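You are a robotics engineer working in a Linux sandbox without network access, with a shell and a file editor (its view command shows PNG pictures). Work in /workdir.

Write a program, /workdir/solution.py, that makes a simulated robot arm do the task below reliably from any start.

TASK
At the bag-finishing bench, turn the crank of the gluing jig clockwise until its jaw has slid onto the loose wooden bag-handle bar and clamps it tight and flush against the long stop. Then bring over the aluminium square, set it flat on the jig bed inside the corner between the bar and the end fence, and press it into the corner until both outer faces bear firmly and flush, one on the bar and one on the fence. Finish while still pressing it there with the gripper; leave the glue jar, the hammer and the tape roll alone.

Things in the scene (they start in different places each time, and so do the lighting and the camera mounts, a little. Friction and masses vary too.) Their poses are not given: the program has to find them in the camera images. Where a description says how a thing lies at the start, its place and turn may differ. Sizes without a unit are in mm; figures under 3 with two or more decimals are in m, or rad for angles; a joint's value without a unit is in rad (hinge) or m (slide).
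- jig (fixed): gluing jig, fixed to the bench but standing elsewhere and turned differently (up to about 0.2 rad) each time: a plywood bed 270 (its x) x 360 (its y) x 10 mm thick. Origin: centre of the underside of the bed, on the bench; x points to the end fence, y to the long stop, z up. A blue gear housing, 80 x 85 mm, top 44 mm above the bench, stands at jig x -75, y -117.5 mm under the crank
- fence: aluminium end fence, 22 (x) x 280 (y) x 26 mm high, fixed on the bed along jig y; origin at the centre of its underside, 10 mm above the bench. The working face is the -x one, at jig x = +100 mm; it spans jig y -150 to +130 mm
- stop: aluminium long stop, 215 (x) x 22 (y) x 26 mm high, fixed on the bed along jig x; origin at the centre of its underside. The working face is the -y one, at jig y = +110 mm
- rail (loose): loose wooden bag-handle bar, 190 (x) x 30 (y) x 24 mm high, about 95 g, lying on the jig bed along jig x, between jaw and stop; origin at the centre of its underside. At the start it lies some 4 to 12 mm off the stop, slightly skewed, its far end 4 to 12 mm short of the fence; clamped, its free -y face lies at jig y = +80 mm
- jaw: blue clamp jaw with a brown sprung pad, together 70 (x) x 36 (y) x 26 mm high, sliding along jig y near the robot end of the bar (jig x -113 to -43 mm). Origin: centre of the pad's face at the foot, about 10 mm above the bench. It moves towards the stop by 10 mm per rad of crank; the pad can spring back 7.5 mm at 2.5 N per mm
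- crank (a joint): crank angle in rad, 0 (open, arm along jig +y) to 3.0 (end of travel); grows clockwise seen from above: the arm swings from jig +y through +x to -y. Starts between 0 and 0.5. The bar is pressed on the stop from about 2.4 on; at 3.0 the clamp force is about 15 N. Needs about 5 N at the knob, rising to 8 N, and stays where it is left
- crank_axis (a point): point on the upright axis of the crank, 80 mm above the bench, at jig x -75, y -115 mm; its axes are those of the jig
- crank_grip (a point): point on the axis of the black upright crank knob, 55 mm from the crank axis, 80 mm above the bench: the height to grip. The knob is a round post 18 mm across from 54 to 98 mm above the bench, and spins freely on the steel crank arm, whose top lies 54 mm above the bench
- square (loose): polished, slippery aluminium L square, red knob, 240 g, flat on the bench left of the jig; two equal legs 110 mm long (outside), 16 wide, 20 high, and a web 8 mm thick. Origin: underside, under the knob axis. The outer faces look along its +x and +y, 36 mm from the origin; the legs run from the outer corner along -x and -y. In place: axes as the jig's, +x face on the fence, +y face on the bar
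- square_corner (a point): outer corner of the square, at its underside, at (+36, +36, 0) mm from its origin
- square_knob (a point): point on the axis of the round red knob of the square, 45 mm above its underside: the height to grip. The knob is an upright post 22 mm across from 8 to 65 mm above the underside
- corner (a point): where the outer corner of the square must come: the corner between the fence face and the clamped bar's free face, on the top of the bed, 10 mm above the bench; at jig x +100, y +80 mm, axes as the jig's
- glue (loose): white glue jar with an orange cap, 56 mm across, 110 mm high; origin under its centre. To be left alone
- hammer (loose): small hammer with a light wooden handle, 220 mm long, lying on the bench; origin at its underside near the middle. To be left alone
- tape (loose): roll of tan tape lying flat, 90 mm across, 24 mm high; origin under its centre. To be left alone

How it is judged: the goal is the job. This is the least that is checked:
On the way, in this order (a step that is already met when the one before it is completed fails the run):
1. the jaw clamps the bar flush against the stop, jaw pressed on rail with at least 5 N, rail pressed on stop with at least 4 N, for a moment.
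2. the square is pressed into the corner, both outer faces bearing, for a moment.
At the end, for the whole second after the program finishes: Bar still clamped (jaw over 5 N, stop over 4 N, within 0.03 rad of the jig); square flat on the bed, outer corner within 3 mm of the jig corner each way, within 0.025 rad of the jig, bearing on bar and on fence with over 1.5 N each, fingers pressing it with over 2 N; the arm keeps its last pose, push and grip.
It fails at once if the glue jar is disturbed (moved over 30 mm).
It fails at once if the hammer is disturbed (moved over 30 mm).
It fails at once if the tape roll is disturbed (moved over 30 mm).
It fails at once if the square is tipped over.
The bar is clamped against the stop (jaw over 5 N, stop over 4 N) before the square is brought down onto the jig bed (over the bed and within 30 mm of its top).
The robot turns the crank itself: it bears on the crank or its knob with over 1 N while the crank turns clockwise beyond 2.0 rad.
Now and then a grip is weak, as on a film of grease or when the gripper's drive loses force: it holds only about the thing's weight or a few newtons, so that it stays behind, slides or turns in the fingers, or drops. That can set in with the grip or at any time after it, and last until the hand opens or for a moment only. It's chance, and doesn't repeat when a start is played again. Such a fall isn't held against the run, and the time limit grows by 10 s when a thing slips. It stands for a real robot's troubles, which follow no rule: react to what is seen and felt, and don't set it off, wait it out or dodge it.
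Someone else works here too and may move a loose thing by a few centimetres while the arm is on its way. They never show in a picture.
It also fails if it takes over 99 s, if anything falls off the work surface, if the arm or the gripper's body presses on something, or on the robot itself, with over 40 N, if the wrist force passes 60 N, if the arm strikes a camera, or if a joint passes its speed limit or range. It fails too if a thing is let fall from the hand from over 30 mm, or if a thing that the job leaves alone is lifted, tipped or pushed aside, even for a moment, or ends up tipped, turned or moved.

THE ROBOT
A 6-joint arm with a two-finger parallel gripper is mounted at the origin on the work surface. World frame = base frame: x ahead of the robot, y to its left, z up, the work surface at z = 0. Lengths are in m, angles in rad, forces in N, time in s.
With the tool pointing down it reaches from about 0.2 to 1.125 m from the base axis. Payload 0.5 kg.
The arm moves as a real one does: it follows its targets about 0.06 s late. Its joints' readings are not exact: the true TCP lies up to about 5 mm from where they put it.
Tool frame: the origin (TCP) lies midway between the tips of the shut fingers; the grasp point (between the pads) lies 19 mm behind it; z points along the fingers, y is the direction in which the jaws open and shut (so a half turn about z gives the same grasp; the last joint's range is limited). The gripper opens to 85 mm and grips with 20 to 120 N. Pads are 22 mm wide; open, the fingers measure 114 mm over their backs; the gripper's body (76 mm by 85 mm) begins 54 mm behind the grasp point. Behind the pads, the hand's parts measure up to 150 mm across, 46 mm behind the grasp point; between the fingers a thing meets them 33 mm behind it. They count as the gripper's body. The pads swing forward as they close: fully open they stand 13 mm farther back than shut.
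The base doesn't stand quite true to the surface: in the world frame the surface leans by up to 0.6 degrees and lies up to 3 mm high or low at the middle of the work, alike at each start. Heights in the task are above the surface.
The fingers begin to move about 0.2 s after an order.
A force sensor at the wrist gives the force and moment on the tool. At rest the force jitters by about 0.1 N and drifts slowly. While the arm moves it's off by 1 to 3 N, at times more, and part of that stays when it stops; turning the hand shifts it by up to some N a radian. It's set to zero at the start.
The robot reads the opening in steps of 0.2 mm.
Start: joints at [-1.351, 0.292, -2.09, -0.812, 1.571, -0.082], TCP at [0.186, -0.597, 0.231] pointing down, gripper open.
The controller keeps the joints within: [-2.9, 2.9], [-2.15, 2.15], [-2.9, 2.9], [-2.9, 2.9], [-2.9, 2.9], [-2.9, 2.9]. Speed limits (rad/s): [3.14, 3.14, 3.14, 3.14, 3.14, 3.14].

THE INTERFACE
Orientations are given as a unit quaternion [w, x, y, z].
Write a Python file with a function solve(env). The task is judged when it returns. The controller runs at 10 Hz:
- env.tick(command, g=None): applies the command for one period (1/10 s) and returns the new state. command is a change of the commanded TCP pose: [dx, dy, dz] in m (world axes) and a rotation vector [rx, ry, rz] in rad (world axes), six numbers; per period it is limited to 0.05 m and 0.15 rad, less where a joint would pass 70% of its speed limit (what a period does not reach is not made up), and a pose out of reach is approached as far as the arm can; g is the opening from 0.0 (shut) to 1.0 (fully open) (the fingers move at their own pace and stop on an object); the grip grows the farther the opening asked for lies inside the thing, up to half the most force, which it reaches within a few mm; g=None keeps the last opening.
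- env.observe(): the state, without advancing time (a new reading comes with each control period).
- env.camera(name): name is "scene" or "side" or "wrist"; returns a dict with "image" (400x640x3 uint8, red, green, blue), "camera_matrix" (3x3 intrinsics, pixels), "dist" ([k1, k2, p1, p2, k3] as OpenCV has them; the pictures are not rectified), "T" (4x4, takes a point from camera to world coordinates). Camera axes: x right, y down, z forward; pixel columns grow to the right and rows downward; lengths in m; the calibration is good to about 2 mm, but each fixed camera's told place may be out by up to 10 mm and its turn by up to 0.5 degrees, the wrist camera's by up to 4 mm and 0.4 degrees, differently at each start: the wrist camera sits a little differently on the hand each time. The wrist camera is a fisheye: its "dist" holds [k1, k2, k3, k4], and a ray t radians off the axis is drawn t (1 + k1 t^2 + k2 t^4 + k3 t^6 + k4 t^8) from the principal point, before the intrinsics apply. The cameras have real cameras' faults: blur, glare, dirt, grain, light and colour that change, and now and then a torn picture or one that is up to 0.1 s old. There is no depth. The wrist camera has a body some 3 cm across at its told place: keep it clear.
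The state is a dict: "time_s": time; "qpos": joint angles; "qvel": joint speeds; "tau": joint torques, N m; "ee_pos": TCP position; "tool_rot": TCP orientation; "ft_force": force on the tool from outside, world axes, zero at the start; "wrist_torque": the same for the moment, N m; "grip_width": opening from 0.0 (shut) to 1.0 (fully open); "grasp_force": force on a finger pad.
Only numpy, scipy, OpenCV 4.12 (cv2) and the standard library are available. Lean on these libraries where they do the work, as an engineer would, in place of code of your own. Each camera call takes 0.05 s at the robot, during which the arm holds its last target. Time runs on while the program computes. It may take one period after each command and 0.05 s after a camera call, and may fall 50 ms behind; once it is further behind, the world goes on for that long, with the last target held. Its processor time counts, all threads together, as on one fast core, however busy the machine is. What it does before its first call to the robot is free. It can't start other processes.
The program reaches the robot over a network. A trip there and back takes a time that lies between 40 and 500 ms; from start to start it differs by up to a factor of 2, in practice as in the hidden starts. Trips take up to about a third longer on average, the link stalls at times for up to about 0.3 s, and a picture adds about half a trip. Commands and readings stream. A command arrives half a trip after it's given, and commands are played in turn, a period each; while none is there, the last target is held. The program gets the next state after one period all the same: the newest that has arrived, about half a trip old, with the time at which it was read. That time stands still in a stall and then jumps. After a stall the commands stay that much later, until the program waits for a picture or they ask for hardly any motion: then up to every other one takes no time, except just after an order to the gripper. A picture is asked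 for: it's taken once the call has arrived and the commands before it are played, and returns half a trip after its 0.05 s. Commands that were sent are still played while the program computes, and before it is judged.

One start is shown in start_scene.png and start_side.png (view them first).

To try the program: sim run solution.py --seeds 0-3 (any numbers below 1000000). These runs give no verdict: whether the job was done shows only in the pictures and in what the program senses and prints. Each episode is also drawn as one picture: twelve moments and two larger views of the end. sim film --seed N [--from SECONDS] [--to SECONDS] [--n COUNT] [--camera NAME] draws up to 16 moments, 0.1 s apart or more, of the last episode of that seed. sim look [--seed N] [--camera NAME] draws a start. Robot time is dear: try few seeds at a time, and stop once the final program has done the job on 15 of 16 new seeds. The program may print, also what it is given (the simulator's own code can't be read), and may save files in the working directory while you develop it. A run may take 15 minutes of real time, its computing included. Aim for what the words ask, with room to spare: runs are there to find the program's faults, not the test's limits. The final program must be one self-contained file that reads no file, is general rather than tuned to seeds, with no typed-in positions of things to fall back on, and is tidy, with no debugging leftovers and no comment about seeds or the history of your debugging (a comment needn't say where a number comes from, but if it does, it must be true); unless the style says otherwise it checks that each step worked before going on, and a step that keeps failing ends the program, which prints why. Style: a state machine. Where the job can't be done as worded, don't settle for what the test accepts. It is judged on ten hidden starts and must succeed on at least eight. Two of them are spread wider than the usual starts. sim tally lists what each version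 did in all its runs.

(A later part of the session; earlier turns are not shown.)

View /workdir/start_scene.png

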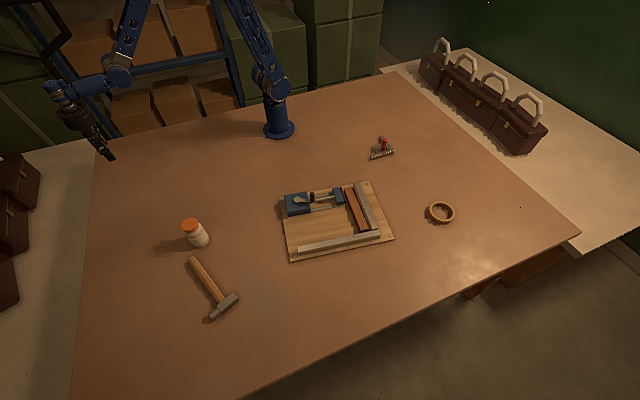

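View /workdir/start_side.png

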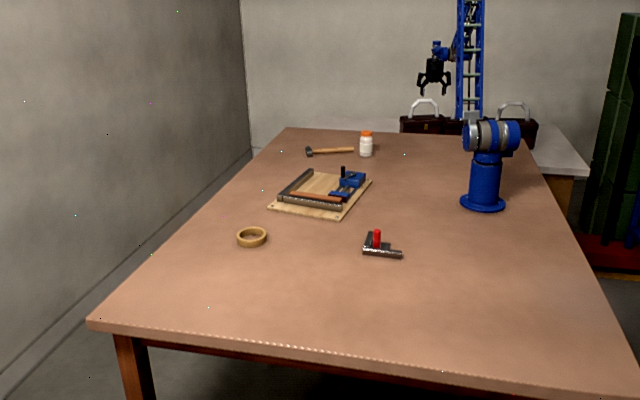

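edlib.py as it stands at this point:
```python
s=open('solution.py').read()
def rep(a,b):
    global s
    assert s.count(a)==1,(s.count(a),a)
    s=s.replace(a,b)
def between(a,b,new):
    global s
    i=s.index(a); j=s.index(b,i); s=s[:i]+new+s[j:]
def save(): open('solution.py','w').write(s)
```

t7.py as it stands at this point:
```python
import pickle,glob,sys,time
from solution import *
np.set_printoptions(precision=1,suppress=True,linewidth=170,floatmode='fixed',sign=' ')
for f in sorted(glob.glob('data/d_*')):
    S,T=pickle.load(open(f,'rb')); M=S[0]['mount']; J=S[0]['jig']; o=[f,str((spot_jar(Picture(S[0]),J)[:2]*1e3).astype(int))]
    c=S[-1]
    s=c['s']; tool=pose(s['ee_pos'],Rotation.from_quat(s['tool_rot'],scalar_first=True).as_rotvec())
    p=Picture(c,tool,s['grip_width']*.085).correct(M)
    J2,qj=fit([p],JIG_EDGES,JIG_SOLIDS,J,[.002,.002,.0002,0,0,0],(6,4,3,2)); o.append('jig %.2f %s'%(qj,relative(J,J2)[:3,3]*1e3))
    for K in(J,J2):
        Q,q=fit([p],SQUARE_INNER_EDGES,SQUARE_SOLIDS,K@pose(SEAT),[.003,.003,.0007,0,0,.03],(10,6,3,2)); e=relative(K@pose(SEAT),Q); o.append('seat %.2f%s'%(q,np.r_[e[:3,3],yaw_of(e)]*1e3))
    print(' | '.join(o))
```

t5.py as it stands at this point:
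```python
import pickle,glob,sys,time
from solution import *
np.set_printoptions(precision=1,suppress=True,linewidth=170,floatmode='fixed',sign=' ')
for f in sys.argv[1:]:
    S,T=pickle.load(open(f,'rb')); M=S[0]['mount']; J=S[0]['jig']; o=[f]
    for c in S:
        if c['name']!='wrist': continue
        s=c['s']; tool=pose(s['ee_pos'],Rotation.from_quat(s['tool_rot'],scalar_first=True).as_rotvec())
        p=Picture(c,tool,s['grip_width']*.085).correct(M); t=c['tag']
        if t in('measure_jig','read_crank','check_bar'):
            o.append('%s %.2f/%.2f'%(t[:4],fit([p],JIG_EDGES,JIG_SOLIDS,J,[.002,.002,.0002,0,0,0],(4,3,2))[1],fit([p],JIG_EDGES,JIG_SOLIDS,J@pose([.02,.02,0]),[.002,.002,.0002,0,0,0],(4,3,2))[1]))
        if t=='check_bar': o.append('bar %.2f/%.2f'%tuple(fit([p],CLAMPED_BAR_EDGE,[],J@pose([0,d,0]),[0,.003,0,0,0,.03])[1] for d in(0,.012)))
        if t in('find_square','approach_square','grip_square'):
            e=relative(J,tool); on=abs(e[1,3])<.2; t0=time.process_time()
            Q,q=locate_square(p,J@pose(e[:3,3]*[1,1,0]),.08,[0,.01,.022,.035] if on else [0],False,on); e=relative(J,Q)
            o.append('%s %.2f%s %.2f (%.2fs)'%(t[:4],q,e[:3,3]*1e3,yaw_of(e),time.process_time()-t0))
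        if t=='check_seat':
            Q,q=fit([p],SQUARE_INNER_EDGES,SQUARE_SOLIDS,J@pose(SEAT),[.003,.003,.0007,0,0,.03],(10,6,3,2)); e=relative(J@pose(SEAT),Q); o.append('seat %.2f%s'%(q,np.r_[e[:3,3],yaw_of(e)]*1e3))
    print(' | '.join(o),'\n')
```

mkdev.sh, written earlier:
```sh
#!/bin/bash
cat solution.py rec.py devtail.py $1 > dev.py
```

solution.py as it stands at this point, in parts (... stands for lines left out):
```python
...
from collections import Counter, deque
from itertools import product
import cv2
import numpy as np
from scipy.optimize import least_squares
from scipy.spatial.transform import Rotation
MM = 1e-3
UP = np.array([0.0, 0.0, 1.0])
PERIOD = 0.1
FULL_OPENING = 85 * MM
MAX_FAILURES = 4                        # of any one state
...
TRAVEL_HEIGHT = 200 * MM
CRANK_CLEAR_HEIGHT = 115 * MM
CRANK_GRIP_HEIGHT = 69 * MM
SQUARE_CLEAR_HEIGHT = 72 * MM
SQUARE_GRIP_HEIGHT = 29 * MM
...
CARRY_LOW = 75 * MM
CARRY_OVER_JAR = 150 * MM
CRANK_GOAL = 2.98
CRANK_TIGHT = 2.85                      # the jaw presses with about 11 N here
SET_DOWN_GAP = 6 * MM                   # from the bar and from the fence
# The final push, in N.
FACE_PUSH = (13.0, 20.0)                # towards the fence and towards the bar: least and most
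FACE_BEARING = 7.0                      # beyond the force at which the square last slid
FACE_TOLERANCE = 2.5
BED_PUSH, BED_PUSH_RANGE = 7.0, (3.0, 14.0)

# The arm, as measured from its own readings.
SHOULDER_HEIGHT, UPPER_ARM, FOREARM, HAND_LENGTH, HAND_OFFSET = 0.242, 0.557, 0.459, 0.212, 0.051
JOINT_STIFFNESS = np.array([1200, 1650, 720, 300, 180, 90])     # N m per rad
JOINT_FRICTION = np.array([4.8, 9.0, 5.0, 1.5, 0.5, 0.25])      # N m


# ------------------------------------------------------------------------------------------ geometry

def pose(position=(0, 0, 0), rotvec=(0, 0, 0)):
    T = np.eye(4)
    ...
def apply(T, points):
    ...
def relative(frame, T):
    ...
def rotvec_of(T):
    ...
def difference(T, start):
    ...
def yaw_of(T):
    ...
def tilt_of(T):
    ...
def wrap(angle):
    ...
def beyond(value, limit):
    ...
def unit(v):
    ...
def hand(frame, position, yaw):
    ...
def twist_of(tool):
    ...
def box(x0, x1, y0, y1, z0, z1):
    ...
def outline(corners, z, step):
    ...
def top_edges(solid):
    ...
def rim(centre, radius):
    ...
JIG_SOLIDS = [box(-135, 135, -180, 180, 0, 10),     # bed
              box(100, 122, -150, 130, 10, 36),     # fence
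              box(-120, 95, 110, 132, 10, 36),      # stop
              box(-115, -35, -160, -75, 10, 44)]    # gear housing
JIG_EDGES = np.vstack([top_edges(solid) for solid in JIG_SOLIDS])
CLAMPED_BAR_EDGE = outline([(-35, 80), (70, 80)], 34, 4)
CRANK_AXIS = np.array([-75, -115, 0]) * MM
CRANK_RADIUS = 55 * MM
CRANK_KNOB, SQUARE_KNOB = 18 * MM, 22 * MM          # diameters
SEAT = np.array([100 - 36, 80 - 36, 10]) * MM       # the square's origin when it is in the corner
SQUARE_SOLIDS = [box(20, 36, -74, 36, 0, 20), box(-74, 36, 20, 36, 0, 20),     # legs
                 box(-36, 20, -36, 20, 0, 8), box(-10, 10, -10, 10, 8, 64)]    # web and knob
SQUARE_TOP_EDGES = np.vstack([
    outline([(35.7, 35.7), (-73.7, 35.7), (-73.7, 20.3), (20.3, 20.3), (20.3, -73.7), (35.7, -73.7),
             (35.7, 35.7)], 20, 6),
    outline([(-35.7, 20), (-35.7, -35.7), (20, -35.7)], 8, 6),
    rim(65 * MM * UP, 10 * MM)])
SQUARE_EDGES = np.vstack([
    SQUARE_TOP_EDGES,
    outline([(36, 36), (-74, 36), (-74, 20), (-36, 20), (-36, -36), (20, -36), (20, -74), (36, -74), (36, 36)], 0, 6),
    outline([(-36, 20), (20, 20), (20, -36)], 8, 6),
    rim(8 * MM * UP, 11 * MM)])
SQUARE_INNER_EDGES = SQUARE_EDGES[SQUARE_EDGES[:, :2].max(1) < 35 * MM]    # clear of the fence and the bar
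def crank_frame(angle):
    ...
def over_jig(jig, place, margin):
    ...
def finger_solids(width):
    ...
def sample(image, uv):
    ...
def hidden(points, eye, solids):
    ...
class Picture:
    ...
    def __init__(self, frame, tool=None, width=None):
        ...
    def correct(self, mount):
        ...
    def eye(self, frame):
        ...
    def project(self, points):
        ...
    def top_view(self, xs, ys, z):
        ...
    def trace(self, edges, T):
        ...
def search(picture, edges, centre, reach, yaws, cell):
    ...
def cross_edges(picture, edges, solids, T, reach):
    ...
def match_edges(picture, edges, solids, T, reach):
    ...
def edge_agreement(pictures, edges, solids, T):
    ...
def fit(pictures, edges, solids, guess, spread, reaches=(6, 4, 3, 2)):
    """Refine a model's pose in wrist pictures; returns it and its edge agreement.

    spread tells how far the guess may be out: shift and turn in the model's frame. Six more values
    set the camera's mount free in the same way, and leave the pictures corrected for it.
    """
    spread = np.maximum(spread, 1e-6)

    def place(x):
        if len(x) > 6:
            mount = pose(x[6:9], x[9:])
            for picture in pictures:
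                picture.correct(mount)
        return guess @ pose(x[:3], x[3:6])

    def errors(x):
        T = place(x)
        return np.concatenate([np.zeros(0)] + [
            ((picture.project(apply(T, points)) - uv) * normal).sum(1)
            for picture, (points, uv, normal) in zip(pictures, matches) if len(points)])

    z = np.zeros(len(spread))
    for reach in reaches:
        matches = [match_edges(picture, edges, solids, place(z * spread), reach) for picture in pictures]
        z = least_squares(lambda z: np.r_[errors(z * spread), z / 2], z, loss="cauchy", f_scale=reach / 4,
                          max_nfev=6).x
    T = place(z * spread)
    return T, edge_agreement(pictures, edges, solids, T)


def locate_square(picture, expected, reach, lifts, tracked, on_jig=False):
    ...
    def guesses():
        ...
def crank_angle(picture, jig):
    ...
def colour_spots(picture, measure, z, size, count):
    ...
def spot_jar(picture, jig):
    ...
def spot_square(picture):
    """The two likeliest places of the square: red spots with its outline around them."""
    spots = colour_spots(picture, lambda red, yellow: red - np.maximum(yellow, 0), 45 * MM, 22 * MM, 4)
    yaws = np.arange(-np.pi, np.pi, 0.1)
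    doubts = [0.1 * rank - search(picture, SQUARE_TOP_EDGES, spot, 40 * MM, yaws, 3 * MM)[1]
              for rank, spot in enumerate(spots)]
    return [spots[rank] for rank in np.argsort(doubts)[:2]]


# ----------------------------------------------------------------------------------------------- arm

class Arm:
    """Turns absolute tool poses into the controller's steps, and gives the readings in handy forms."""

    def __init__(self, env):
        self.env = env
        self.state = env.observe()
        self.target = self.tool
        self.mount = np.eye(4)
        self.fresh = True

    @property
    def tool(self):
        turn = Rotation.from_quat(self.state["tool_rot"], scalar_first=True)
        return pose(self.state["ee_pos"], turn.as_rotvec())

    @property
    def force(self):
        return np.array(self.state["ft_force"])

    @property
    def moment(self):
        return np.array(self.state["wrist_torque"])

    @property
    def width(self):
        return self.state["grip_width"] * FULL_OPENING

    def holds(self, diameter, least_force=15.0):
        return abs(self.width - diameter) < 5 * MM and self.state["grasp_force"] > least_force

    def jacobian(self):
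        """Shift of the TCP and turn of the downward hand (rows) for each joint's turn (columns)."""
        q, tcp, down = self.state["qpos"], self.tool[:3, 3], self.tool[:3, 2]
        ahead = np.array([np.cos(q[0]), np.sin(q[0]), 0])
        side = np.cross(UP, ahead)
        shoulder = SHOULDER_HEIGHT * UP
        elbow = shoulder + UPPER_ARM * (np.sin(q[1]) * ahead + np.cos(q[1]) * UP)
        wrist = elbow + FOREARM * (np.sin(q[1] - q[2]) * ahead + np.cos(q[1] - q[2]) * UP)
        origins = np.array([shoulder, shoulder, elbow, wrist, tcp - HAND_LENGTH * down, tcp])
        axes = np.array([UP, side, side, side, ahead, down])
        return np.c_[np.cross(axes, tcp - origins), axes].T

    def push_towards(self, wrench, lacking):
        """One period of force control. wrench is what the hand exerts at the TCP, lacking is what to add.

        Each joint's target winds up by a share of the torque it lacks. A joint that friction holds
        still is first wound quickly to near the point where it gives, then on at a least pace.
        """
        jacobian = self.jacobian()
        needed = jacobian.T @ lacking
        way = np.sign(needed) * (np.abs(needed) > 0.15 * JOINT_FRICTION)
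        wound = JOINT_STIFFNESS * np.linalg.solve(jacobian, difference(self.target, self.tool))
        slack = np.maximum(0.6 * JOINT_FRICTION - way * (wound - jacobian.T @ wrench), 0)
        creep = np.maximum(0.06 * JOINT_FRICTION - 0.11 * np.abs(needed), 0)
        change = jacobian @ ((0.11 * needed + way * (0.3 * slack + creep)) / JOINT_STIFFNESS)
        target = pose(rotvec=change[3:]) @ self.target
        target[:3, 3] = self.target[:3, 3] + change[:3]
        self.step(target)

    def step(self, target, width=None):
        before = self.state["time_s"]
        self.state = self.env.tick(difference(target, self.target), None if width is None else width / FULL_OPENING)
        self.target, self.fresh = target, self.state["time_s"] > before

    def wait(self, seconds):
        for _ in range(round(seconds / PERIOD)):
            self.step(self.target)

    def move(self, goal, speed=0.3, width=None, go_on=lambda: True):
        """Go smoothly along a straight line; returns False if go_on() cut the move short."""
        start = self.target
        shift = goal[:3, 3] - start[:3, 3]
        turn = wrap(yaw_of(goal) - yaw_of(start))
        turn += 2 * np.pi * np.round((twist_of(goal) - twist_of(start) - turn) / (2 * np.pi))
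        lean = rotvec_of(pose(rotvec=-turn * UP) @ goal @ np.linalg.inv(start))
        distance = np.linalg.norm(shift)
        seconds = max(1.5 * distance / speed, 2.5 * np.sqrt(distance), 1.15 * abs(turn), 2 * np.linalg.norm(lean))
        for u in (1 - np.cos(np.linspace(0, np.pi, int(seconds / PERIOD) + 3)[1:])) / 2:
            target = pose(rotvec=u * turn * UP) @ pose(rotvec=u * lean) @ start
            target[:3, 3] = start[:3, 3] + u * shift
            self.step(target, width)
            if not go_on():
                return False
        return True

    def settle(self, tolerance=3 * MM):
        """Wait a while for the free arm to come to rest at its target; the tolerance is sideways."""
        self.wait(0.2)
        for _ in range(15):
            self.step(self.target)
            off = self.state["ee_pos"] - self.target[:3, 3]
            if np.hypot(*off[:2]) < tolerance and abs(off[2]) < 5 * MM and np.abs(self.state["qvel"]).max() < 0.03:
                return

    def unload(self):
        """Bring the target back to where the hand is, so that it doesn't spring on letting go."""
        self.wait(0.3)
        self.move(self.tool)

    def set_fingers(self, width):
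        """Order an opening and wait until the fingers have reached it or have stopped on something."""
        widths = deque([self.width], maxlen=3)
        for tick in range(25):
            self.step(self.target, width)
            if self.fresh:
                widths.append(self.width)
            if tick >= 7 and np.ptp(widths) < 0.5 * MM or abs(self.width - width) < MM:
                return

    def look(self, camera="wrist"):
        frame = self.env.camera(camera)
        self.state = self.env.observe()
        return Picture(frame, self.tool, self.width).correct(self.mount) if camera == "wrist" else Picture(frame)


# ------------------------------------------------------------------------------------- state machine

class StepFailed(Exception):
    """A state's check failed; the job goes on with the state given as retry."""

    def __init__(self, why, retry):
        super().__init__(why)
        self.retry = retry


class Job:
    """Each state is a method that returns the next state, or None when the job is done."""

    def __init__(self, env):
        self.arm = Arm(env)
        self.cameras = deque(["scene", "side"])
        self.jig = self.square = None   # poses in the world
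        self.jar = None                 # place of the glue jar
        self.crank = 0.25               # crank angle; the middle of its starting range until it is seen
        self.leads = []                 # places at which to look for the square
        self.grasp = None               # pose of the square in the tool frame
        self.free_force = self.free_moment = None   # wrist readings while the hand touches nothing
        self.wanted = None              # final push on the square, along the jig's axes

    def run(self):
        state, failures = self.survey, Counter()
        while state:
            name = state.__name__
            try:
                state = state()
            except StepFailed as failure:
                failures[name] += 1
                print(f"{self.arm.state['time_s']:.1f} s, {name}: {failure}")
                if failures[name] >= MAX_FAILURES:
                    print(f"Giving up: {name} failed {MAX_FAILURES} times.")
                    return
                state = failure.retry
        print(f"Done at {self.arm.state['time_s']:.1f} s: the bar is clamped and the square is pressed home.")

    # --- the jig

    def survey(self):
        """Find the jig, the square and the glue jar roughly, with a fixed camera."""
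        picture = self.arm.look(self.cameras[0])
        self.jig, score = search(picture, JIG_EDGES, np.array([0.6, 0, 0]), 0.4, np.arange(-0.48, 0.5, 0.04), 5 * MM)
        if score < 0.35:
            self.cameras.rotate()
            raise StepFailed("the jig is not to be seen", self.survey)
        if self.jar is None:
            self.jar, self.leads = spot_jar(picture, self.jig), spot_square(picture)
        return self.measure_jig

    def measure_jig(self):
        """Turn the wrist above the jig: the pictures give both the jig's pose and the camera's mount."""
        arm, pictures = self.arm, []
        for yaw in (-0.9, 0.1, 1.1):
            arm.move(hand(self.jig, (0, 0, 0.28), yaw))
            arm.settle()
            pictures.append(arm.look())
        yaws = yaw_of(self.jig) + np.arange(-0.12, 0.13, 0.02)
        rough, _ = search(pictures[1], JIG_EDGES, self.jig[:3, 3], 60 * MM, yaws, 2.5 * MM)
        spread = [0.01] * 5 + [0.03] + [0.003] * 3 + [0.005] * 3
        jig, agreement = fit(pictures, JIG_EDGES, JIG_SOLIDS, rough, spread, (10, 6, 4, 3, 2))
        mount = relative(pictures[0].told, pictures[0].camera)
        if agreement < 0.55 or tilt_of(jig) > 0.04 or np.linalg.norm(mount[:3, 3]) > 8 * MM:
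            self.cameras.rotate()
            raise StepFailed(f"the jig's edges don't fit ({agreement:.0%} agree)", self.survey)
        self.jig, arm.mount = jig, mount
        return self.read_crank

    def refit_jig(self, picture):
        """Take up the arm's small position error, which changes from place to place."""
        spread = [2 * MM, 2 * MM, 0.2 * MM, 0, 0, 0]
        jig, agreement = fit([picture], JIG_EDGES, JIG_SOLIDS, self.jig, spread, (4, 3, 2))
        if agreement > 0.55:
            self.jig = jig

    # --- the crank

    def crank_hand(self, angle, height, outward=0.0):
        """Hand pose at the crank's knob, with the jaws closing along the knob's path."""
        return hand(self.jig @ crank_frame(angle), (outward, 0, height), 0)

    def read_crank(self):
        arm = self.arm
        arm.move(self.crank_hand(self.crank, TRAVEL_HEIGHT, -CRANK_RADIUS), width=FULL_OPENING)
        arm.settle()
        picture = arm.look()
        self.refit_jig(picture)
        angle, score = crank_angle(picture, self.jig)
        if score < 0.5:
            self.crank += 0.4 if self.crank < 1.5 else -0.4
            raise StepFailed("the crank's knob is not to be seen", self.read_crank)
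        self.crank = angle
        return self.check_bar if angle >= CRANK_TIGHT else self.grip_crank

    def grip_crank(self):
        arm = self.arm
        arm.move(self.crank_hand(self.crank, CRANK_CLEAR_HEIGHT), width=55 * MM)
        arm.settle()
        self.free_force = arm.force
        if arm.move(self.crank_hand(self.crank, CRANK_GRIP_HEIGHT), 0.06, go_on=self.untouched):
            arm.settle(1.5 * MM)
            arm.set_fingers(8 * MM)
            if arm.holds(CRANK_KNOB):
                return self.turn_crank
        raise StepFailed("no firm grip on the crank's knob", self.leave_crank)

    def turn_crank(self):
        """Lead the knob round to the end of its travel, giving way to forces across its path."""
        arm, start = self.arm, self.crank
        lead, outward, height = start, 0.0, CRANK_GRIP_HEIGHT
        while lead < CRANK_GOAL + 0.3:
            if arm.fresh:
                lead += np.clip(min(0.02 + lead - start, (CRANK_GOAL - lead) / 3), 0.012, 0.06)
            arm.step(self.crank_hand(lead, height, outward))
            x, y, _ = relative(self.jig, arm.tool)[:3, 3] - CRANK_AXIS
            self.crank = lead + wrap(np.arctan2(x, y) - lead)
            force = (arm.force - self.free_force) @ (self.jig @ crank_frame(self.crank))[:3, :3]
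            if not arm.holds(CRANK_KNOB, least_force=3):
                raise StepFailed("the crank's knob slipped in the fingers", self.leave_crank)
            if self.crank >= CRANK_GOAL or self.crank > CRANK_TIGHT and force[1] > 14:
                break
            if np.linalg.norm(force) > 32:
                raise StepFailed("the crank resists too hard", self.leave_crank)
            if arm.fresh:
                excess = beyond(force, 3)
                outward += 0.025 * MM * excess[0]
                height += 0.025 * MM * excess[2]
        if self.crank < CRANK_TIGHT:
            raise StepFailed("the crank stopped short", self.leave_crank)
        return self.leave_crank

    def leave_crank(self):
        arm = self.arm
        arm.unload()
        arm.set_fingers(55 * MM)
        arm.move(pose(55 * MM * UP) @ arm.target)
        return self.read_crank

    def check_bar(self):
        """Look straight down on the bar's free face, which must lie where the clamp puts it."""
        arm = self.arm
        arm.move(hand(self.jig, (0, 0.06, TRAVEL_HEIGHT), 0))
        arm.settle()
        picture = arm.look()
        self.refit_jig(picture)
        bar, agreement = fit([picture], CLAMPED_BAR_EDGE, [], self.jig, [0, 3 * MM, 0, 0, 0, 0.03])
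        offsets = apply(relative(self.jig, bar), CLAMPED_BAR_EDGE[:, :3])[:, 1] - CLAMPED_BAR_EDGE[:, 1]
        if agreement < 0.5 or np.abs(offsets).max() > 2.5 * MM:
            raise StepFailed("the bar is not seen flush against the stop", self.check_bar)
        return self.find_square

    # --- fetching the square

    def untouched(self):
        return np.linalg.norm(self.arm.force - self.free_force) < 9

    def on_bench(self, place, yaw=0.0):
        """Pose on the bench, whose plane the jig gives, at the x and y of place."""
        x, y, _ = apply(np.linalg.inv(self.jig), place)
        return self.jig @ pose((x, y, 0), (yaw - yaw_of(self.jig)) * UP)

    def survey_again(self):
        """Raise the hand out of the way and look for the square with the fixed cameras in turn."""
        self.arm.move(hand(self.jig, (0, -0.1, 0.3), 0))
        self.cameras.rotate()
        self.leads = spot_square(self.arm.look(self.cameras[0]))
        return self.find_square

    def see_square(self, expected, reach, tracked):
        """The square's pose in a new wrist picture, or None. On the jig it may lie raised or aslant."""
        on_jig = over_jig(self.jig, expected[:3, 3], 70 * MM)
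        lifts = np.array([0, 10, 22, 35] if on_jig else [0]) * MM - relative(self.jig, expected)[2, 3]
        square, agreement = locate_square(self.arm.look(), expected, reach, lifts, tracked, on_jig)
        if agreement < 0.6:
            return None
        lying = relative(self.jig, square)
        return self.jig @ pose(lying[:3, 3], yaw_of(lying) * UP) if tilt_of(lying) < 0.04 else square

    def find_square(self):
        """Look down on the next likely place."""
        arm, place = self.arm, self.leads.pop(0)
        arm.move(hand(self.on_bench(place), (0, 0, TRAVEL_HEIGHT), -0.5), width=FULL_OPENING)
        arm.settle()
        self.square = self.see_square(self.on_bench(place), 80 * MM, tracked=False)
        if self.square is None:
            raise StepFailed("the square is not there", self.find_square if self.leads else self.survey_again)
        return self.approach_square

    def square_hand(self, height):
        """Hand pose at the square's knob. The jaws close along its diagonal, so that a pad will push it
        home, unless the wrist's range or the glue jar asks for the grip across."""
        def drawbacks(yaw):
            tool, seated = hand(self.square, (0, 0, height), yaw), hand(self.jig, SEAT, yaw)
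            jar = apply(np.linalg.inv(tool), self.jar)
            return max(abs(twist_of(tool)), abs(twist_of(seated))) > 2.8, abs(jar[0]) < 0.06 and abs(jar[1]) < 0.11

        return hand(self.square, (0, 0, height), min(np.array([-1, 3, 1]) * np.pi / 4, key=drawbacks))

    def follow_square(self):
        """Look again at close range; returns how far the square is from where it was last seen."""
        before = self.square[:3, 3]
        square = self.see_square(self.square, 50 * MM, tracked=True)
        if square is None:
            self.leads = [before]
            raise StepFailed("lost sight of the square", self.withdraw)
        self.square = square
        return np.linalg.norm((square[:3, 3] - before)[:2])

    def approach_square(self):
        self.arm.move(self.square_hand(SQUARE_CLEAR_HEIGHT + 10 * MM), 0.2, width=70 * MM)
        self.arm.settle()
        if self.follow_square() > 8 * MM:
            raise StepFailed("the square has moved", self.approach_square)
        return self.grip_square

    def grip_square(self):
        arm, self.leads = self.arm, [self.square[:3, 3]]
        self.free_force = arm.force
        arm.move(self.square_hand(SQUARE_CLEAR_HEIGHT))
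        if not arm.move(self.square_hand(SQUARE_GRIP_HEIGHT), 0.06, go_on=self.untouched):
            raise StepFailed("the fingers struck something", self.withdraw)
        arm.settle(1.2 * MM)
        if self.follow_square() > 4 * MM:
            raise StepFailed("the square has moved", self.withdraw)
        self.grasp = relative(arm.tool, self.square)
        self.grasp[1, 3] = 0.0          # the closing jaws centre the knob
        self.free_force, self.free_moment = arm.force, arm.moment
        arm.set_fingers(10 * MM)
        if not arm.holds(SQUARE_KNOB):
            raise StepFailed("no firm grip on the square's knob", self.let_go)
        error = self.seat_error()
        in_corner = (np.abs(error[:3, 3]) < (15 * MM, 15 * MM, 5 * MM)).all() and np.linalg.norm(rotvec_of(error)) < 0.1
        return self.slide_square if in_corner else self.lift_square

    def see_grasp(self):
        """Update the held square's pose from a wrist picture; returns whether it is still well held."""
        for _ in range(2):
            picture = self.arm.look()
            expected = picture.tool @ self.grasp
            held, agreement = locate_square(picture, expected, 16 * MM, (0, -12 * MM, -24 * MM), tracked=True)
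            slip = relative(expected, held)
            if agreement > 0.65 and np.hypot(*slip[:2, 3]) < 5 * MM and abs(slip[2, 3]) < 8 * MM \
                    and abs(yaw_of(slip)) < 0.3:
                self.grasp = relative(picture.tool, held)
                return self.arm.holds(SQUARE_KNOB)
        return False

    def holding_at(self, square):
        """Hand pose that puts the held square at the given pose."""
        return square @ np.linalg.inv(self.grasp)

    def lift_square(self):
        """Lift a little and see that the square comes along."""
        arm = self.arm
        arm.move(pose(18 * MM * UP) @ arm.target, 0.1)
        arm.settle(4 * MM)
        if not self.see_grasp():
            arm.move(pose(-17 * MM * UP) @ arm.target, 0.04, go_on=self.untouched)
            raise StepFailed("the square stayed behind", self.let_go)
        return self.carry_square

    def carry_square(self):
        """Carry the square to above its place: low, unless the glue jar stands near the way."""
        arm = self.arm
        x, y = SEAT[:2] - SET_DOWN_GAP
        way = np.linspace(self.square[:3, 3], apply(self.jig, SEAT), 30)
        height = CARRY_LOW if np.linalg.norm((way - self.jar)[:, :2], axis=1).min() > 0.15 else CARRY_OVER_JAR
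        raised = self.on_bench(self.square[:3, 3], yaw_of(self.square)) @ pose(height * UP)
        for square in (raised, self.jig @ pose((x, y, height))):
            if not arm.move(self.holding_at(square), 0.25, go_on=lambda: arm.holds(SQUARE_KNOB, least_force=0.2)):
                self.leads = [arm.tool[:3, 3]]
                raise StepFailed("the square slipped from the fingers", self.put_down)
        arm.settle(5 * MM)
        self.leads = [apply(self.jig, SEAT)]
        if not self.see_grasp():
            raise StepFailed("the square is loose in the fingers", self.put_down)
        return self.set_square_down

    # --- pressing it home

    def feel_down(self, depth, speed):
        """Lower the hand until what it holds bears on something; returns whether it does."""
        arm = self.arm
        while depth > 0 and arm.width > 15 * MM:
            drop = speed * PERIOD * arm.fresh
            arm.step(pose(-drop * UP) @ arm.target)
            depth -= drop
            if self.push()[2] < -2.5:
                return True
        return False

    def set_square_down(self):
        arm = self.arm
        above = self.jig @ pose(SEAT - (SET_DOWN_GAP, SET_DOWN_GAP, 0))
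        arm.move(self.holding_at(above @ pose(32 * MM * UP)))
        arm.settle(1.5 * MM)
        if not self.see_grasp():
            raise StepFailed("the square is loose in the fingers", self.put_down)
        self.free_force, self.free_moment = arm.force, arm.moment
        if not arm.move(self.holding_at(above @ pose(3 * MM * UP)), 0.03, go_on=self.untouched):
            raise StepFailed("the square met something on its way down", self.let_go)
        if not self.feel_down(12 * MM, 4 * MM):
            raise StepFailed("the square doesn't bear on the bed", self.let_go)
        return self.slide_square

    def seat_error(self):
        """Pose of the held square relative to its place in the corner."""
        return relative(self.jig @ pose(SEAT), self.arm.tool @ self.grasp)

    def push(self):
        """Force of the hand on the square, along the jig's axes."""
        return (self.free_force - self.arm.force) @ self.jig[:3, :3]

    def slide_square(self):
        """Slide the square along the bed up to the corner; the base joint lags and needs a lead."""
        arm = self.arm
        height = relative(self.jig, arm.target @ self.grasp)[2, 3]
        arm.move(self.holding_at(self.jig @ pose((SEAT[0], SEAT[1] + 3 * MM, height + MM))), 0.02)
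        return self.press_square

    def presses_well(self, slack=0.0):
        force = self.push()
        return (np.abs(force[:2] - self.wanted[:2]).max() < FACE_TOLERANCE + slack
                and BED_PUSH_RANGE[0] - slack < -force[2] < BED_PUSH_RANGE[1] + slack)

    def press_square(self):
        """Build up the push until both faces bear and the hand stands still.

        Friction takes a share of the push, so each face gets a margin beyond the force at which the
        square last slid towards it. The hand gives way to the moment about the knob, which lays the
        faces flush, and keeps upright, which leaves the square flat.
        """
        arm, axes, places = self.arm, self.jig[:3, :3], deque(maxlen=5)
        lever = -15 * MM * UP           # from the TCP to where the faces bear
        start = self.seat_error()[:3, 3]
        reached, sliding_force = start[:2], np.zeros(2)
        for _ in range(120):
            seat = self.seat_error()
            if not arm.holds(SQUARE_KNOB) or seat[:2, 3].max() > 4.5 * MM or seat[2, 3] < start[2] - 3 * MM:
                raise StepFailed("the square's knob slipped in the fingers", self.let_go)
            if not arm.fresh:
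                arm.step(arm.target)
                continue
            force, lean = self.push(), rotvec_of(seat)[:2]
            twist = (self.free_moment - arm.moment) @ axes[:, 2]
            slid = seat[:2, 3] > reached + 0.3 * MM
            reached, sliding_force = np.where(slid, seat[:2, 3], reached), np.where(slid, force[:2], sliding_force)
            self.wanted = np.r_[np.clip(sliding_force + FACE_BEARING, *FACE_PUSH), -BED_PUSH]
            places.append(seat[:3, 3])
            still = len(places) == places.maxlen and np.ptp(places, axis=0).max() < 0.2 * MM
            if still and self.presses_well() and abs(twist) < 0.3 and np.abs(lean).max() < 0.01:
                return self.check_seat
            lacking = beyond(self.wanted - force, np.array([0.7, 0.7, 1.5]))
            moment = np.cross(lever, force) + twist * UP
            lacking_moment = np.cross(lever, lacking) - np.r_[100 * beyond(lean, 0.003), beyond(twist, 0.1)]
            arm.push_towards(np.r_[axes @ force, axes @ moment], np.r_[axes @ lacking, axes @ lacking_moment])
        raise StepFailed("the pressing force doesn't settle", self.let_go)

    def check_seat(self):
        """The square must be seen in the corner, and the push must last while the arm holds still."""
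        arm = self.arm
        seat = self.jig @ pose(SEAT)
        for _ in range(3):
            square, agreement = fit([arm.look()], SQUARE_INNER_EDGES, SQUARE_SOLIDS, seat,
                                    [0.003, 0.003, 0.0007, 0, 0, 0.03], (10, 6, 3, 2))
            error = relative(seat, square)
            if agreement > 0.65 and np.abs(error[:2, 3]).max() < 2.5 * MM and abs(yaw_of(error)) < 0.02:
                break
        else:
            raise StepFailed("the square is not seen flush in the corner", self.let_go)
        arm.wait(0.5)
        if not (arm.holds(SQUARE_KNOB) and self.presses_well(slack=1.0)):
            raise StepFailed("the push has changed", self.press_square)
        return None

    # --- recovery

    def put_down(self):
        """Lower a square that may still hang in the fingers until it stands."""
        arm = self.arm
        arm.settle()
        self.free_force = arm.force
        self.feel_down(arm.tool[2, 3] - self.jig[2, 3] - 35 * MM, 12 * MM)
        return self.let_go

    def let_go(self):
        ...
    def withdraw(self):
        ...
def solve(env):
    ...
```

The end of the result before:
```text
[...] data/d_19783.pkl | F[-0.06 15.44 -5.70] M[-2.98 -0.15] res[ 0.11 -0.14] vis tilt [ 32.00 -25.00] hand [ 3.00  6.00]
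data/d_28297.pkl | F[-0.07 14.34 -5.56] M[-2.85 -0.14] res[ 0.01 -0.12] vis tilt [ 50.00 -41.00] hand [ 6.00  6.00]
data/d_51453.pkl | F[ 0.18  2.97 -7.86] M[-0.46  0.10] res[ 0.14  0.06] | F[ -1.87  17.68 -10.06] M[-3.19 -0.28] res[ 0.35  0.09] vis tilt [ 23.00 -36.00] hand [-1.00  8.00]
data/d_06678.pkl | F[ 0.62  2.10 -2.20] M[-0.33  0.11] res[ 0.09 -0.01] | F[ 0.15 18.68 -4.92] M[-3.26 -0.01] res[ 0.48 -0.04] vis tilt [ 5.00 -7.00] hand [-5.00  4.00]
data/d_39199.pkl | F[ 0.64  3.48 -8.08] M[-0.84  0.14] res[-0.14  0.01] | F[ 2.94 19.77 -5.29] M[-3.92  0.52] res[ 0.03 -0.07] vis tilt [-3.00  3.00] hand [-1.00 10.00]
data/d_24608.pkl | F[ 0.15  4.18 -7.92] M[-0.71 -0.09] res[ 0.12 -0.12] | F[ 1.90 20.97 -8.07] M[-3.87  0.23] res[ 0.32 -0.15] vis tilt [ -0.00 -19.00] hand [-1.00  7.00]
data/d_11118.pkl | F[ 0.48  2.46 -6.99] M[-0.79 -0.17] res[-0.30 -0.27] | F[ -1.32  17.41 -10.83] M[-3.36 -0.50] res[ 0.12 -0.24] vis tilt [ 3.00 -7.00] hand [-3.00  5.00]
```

```bash
cd /workdir; cat > ed7.py <<'E'
from edlib import *
between("    def errors(x):","    T = place(z * spread)",'''    def residuals(z):
        T = place(z * spread)
        errors = np.concatenate([np.zeros(0)] + [
            ((picture.project(apply(T, points)) - uv) * normal).sum(1)
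            for picture, (points, uv, normal) in zip(pictures, matches) if len(points)])
        # Cauchy's loss, on the edges only: the pull towards the guess must not fade.
        scale = reach / 4
        return np.r_[np.sign(errors) * scale * np.sqrt(np.log1p((errors / scale) ** 2)), z / 2]

    z = np.zeros(len(spread))
    for reach in reaches:
        matches = [match_edges(picture, edges, solids, place(z * spread), reach) for picture in pictures]
        z = least_squares(residuals, z, max_nfev=6).x
''')
between("        widths = deque(","    def look(",'''        start, widths = self.width, deque(maxlen=3)
        for _ in range(20):
            self.step(self.target, width)
            if self.fresh and abs(self.width - start) > MM:
                widths.append(self.width)
            if abs(self.width - width) < MM or len(widths) == widths.maxlen and np.ptp(widths) < 0.5 * MM:
                return

''')
rep('''            arm.move(pose(-17 * MM * UP) @ arm.target, 0.04, go_on=self.untouched)
            raise StepFailed("the square stayed behind", self.let_go)''','''            raise StepFailed("the square stayed behind", self.put_down)''')
rep("self.jig[2, 3] - 35 * MM, 12 * MM","self.jig[2, 3] - SQUARE_GRIP_HEIGHT, 12 * MM")
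rep("self.feel_down(12 * MM","self.feel_down(14 * MM")
rep("abs(jar[1]) < 0.11","abs(jar[1]) < 0.12")
rep("HAND_OFFSET = 0.242, 0.557, 0.459, 0.212, 0.051\n","HAND_OFFSET = 0.242, 0.557, 0.459, 0.212, 0.051\nSENSOR_TO_FACES = 0.2                   # from the force sensor down to where the square's faces bear\n")
between("    def check_seat","    # --- recovery",'''    def lies_flat(self):
        """A square that is tilted in the fingers stands on a leg's end, which shows as a moment."""
        axes, force = self.jig[:3, :3], self.push()
        moment = (self.free_moment - self.arm.moment) @ axes - np.cross(-SENSOR_TO_FACES * UP, force)
        return abs(moment @ unit(np.array([1.0, 1.0, 0]))) < max(0.35, 55 * MM * abs(force[2]))

    def check_seat(self):
        """The square must be seen in the corner, and the push must last while the arm holds still."""
        arm = self.arm
        for _ in range(3):
            picture = arm.look()
            self.refit_jig(picture)
            seat = self.jig @ pose(SEAT)
            square, agreement = fit([picture], SQUARE_INNER_EDGES, SQUARE_SOLIDS, seat,
                                    [0.003, 0.003, 0.0007, 0, 0, 0.03], (10, 6, 3, 2))
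            error = relative(seat, square)
            if agreement > 0.65 and np.abs(error[:2, 3]).max() < 2.5 * MM and abs(yaw_of(error)) < 0.02:
                break
        else:
            raise StepFailed("the square is not seen flush in the corner", self.let_go)
        arm.wait(0.5)
        if not (arm.holds(SQUARE_KNOB) and self.presses_well(slack=1.0)):
            raise StepFailed("the push has changed", self.press_square)
        if not self.lies_flat():
            raise StepFailed("the square doesn't lie flat", self.let_go)
        print("The square is {:.1f} and {:.1f} mm and {:.3f} rad off the corner; pushing {:.1f} N on the fence, "
              "{:.1f} N on the bar, {:.1f} N down.".format(*error[:2, 3] / MM, yaw_of(error), *abs(self.push())))
        return None

''')
rep('''self.check_bar)
        return self.find_square''','''self.check_bar)
        print(f"The bar is clamped, with the crank at {self.crank:.2f} rad.")
        return self.find_square''')
rep('''print(f"Done at {self.arm.state['time_s']:.1f} s: the bar is clamped and the square is pressed home.")''','''print(f"Done at {self.arm.state['time_s']:.1f} s.")''')
save()
E
python3 ed7.py; python3 t7.py;  OMP_NUM_THREADS=1 python3 t5.py data/d_11118.pkl data/d_72624.pkl data/d_39199.pkl; ./mkdev.sh; sim run dev.py --seeds 14-17 | grep -vE "turn_crank [0-9]|drawn|saved"
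```

```text
data/d_01910.pkl | [ 660  374] | jig 0.51 [-0.1  0.0  0.1] | seat 0.94[ 0.4  0.1 -0.4  1.1] | seat 0.94[ 0.5  0.1 -0.5  1.0]
data/d_06678.pkl | [ 676  426] | jig 0.81 [-0.9 -0.0 -0.2] | seat 0.92[-0.4  0.4 -0.8 -7.1] | seat 0.92[ 0.4  0.4 -0.7 -7.3]
data/d_11118.pkl | [ 668  370] | jig 0.82 [-0.6  0.0 -0.0] | seat 0.94[-0.2 -0.0 -0.4 -1.8] | seat 0.94[ 0.4 -0.0 -0.4 -1.9]
data/d_19783.pkl | [ 668  362] | jig 0.75 [-0.3 -0.0 -0.0] | seat 0.95[-0.1 -0.5 -0.5 -3.1] | seat 0.95[ 0.1 -0.5 -0.5 -3.1]
data/d_24608.pkl | [ 436 -385] | jig 0.75 [-0.5 -0.0 -0.2] | seat 0.95[-0.4 -0.1 -0.3 -0.8] | seat 0.95[ 0.1 -0.1 -0.2 -0.9]
data/d_28297.pkl | [ 704  358] | jig 0.89 [-0.2 -0.0 -0.1] | seat 0.94[ 0.2  0.7 -0.2 -9.2] | seat 0.94[ 0.4  0.7 -0.2 -9.4]
data/d_39199.pkl | [ 448 -385] | jig 0.88 [ 1.3 -0.0 -0.1] | seat 0.97[ 1.6 -0.3 -0.1  3.0] | seat 0.97[ 0.3 -0.3 -0.1  2.9]
data/d_51453.pkl | [ 404 -409] | jig 0.79 [-0.3 -0.0 -0.1] | seat 0.95[ 0.2 -0.1  0.6 -0.4] | seat 0.95[ 0.5 -0.1  0.5 -1.6]
data/d_72624.pkl | [ 420 -425] | jig 0.70 [-0.5 -0.0 -0.0] | seat 0.94[ 0.1  0.0 -0.4 -8.5] | seat 0.94[ 0.6  0.0 -0.4 -8.6]
data/d_81737.pkl | [ 468 -377] | jig 0.77 [-0.4 -0.0 -0.0] | seat 0.94[ 0.0 -0.3 -0.3 -4.2] | seat 0.94[ 0.5 -0.3 -0.3 -4.2]
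data/d_94640.pkl | [ 652  442] | jig 0.79 [-0.5 -0.0  0.0] | seat 0.97[ 0.1  0.1  0.4  5.0] | seat 0.97[ 0.6  0.1  0.4  5.1]
data/d_95893.pkl | [ 684  386] | jig 0.93 [ 0.0 -0.0 -0.2] | seat 0.97[ 0.2 -0.0  1.0 -1.2] | seat 0.97[ 0.1 -0.1  0.9 -1.7]
data/d_11118.pkl | meas 0.90/0.31 | meas 0.83/0.31 | meas 0.76/0.28 | read 0.90/0.21 | read 0.83/0.25 | read 0.99/0.22 | chec 0.98/0.42 | bar 1.00/0.73 | find 0.80[-73.6 397.4  -0.5] 0.93 (0.08s) | appr 0.76[-73.7 396.8  -1.4] 0.92 (0.08s) | grip 0.95[-74.0 396.6  -1.6] 0.93 (0.08s) | find 0.87[ 39.0  42.3  21.7] 0.35 (0.55s) | appr 0.92[ 38.8  41.6  21.7] 0.34 (0.49s) | grip 0.94[ 39.2  41.2  22.7] 0.35 (0.34s) | seat 0.94[-0.2 -0.0 -0.4 -1.8] 

data/d_72624.pkl | meas 0.90/0.31 | meas 0.84/0.38 | meas 0.76/0.33 | read 0.88/0.20 | read 0.94/0.24 | chec 0.97/0.38 | bar 1.00/0.69 | find 0.85[-138.0  449.6    0.8] 0.53 (0.08s) | appr 0.93[-138.6  449.3   -1.2] 0.53 (0.08s) | grip 0.93[-139.2  448.8   -2.3] 0.54 (0.08s) | find 0.93[ 63.8  43.6   8.9] 0.00 (0.26s) | appr 0.86[ 63.7  44.0   8.4] -0.01 (0.32s) | grip 0.92[ 63.5  44.0   8.8] 0.00 (0.26s) | seat 0.94[ 0.1  0.0 -0.4 -8.5] 

data/d_39199.pkl | meas 0.94/0.34 | meas 0.88/0.35 | meas 0.72/0.25 | read 0.95/0.26 | read 0.99/0.28 | chec 0.98/0.43 | bar 1.00/0.58 | find 0.92[-45.7 451.8  -1.6] 1.09 (0.08s) | appr 0.80[-45.8 452.1  -2.9] 1.09 (0.08s) | grip 0.98[-45.5 452.5  -2.0] 1.09 (0.08s) | seat 0.97[ 1.6 -0.3 -0.1  3.0] 

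seed 14: ran (47.56 s, 1.52 s of it while the program computed)
  peaks (forces smoothed over 0.04 s; joint_speed as a share of its limit): {'wrist_N': 24.75, 'joint_speed': 0.5}
  printed:
     0.1 survey jar [ 436. -442.] leads [array([556., 362.]), array([484., -66.])] 
     8.2 measure_jig  jig 0.84[0.5 1.3 3.  0.6]
     10.0 read_crank  jig 0.92[-0.2 -0.8 -0.  -0. ] | crank 0.238 0.79
     23.5 read_crank  jig 0.97[-0.1 -0.3  0.1  0. ] | crank 3.000 0.81
    The bar is clamped, with the crank at 3.00 rad.
     25.9 check_bar  jig 0.97[-0.2  1.2 -0.1  0. ] | bar 1.00[-0.   0.4 -0.   1. ]
     28.1 find_square  sq 0.84[-0.1 -0.8 -1.8  4. ]
     30.2 approach_square  sq 0.88[0.2 0.4 0.  1.5] | sq 0.88[ 0.2  0.3 -1.6  5.4]
     33.4 grip_square yaw -1.74 at [ 37.6 374.6  -2. ] sq 0.79[ 0.3  0.  -0.3 -2.3] | sq 0.77[ 0.3 -0.  -2.1  2.6]
     34.5 lift_square  sq 0.88[ 0.4  0.3 -0.1  1.4] | sq 0.88[  0.7  -1.7  -0.2 -46.8] | sq 0.88[-3.8  1.8 11.4  2.9] | sq 0.49[-0.3  1.3  7.2  9.6]
     38.2 carry_square  sq 0.78[-0.3  0.4  0.8  0.9] | sq 0.86[ 1.7  0.2  0.9 29.8] | sq 0.81[-3.9  0.7 12.1 25.4] | sq 0.57[-0.5  0.6  1.8 27.3]
     42.6 set_square_down err [-5.8 -6.9 -0.3] rot [ 1.8  0.5 -0.2] push [ 1.  -0.4 -4.3] Mz -0.03 sq 0.88[ 0.2 -0.2  0.4 -3.8] | sq 0.73[ 1.9 -0.5  0.8 28.8] | sq 0.78[ -1.1   1.9  11.2 -10.9] | sq 0.52[-2.4  2.3 10.1 -1.1]
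     43.6 slide_square err [-2.2 -1.3 -0.4] rot [ 0.3  0.4 -2.6] push [ 0.8  1.7 -6.7] Mz 0.01 
     45.4 press_square err [ 1.3  0.4 -0.1] rot [ 1.3 -0.7 -2.8] push [13.  13.4 -3.3] Mz -0.14 want [15.1 13.  -7. ] 
    The square is 0.6 and 0.8 mm and 0.005 rad off the corner; pushing 13.8 N on the fence, 13.6 N on the bar, 3.6 N down.
     46.2 check_seat err [1.1 1.  0. ] rot [ 1.4 -0.7 -2.9] push [13.8 13.6 -3.6] Mz -0.14 jig 0.84[ 0.3 -0.6 -0.2  0. ] | sqi 0.79[0.6 0.8 0.  5.3]
    Done at 46.2 s.
seed 15: ran (61.27 s, 1.5 s of it while the program computed)
  peaks (forces smoothed over 0.04 s; joint_speed as a share of its limit): {'wrist_N': 20.19, 'joint_speed': 0.4}
  printed:
     0.2 survey jar [ 440. -422.] leads [array([436., 218.]), array([660., -14.])] 
     8.2 measure_jig  jig 0.89[ 1.  -5.4  4.6 -4.8]
     10.2 read_crank  jig 0.93[-0.3 -0.7 -0.  -0. ] | crank 0.238 0.85
     23.9 read_crank  jig 0.99[ 0.1 -0.3 -0.   0. ] | crank 2.975 0.84
    The bar is clamped, with the crank at 2.98 rad.
     26.5 check_bar  jig 0.96[ 0.4  1.3 -0.1 -0. ] | bar 1.00[ 0.   0.8 -0.  -5.4]
     28.7 find_square  sq 0.99[-1.4 -0.  -1.1 19.5]
     31.1 approach_square  sq 0.82[ 0.   0.3  0.3 -2.6] | sq 0.82[ 0.   0.3 -0.8 16.7]
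     34.3 grip_square yaw -1.02 at [-171.7  292.5   -1.3] sq 0.98[-0.2 -0.2 -0.4  0.7]
     35.8 lift_square  sq 0.62[-0.6 -1.1  0.2  6.9] | sq 0.94[ 2.2 -1.4  6.3 26. ] | sq 0.64[-0.6 -1.1 -0.1  6. ] | sq 0.94[ 2.2 -1.4  6.2 25.9]
    35.8 s, lift_square: the square stayed behind
     41.6 find_square  sq 0.88[  0.2  -1.7  -0.3 -18.9]
     43.9 approach_square  sq 0.82[-0.3  0.1 -0.4 -3.5] | sq 0.82[ -0.3   0.2  -0.7 -22.4]
     47.2 grip_square yaw -1.01 at [-170.9  292.    -1.3] sq 0.96[-0.2 -0.2 -0.6  0.8]
     48.3 lift_square  sq 0.92[-0.1 -0.3  0.1  0.6]
     51.9 carry_square  sq 1.00[ 0.   0.5 -0.2 -2.9]
     56.6 set_square_down err [-5.6 -6.9 -1.1] rot [-2.1 -2.7 -0.1] push [ 1.3 -0.1 -4.6] Mz -0.00 sq 0.86[0.1 0.  0.1 1.6] | sq 0.89[-0.1  0.1 -0.8  9.1] | sq 0.76[ 2.8 -0.6  4.1  8.6] | sq 0.60[-1.1  1.6 -0.8 54.6]
     57.6 slide_square err [-1.6 -3.  -1.1] rot [-3.6 -5.1 -5.8] push [ 1.   1.8 -7.6] Mz 0.01 
     59.0 press_square err [-0.4 -0.  -1. ] rot [-3.8 -4.5 -2.8] push [12.  11.2 -4.9] Mz -0.04 want [13.  13.3 -7. ] 
    The square is 0.2 and -0.2 mm and 0.000 rad off the corner; pushing 12.1 N on the fence, 12.0 N on the bar, 5.0 N down.
     59.8 check_seat err [-0.5  0.  -0.8] rot [-3.9 -4.5 -2.6] push [12.1 12.  -5. ] Mz -0.03 jig 0.65[ 0.  -0.  -0.2  0. ] | sqi 0.97[ 0.2 -0.2  0.7  0.4]
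    Done at 59.8 s.
seed 16: ran (50.53 s, 0.93 s of it while the program computed)
  peaks (forces smoothed over 0.04 s; joint_speed as a share of its limit): {'wrist_N': 21.04, 'joint_speed': 0.42}; upsets: ['square was moved 20 mm at 27.5 s']
  printed:
     0.2 survey jar [696. 406.] leads [array([520., 342.]), array([672., -18.])] 
     8.6 measure_jig  jig 0.91[ 2.8  1.2  3.4 -4.4]
     10.5 read_crank  jig 0.93[-0.1 -0.9 -0.1 -0. ] | crank 0.025 0.79
     24.2 read_crank  jig 0.99[ 0.5 -0.1  0.1  0. ] | crank 2.963 0.81
    The bar is clamped, with the crank at 2.96 rad.
     26.9 check_bar  jig 1.00[-0.1  1.3 -0.2  0. ] | bar 1.00[-0.   0.4 -0.  -0.7]
     28.8 find_square  sq 0.83[ 0.3 -0.1 -0.8 10.5]
     32.4 approach_square  sq 0.83[-0.7  0.9 -0.5 -1.1] | sq 0.82[-0.8  1.  -1.8  9.6]
     35.5 grip_square yaw 2.72 at [ 21.4 275.5  -2.1] sq 0.92[-0.2  0.  -0.5  1.2]
     36.6 lift_square  sq 1.00[0.4 0.1 0.5 0. ]
     41.3 carry_square  sq 0.96[ 0.2  0.4 -0.1 -2.9]
     45.9 set_square_down err [-5.9 -7.  -1.4] rot [-2.3 -2.1 -0. ] push [ 0.   0.7 -2.7] Mz 0.04 sq 0.96[-0.  -0.1  0.1  1. ]
     46.9 slide_square err [-1.4 -1.5 -1.7] rot [-2.2 -2.1 -4.5] push [ 1.3  1.4 -7.7] Mz 0.02 
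     48.3 press_square err [ 0.2  0.3 -1.6] rot [-4.6 -2.3 -2.8] push [10.5 13.7 -8.2] Mz -0.07 want [13.  15.4 -7. ] 
    The square is 0.3 and 0.1 mm and -0.001 rad off the corner; pushing 11.1 N on the fence, 14.2 N on the bar, 8.4 N down.
     49.1 check_seat err [ 0.   0.3 -1.4] rot [-4.7 -2.3 -2.8] push [11.1 14.2 -8.4] Mz -0.08 jig 0.88[ 0.1 -0.  -0.2  0. ] | sqi 0.97[ 0.3  0.1  0.3 -1.3]
    Done at 49.1 s.
seed 17: ran (52.46 s, 0.97 s of it while the program computed)
  peaks (forces smoothed over 0.04 s; joint_speed as a share of its limit): {'wrist_N': 25.3, 'joint_speed': 0.41}
  printed:
     0.1 survey jar [ 552. -390.] leads [array([472., 318.]), array([660.,  26.])] 
     8.1 measure_jig  jig 0.83[-2.3  0.8  4.4  0.8]
     10.0 read_crank  jig 0.88[ 0.2 -1.2 -0.  -0. ] | crank 0.375 0.80
     23.7 read_crank  jig 0.94[-0.  -0.  -0.1  0. ] | crank 3.013 0.84
    The bar is clamped, with the crank at 3.01 rad.
     26.2 check_bar  jig 0.98[-0.5  1.3 -0.1 -0. ] | bar 1.00[ 0.   0.5 -0.  -1.4]
     28.5 find_square  sq 0.93[-0.1  0.7 -0.1 -0.1]
     32.8 approach_square  sq 0.85[-0.8  0.6 -0.9 -1.5] | sq 0.85[-0.8  0.7 -1.2 -1.4]
     35.9 grip_square yaw -2.99 at [-96.5 366.1  -1.2] sq 0.98[-0.2  0.1 -0.2  0.1]
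     36.9 lift_square  sq 0.99[-0.  -0.3  0.1  0.5]
     42.3 carry_square  sq 0.96[ 0.1  0.6 -0.3  1.9]
     46.9 set_square_down err [-5.7 -6.8 -2.2] rot [-2.  -2.8  0. ] push [ 1.2 -0.1 -4.3] Mz -0.01 sq 0.96[-0.3  0.  -0.6  3. ]
     47.9 slide_square err [-2.8 -4.4 -2.7] rot [-2.1 -2.9 -6.1] push [ 1.4  1.8 -6.9] Mz -0.01 
     50.3 press_square err [-0.7  1.  -2.9] rot [-6.3 -0.2 -0.9] push [14.9 19.3 -7. ] Mz -0.10 want [13. 20. -7.] 
    The square is 0.3 and 0.1 mm and -0.009 rad off the corner; pushing 14.9 N on the fence, 19.2 N on the bar, 7.0 N down.
     51.0 check_seat err [-0.7  1.  -2.9] rot [-6.3 -0.2 -0.9] push [14.9 19.2 -7. ] Mz -0.10 jig 0.58[ 0. -0.  0.  0.] | sqi 0.95[ 0.3  0.1 -0.  -8.5]
    Done at 51.0 s.
4 run
```

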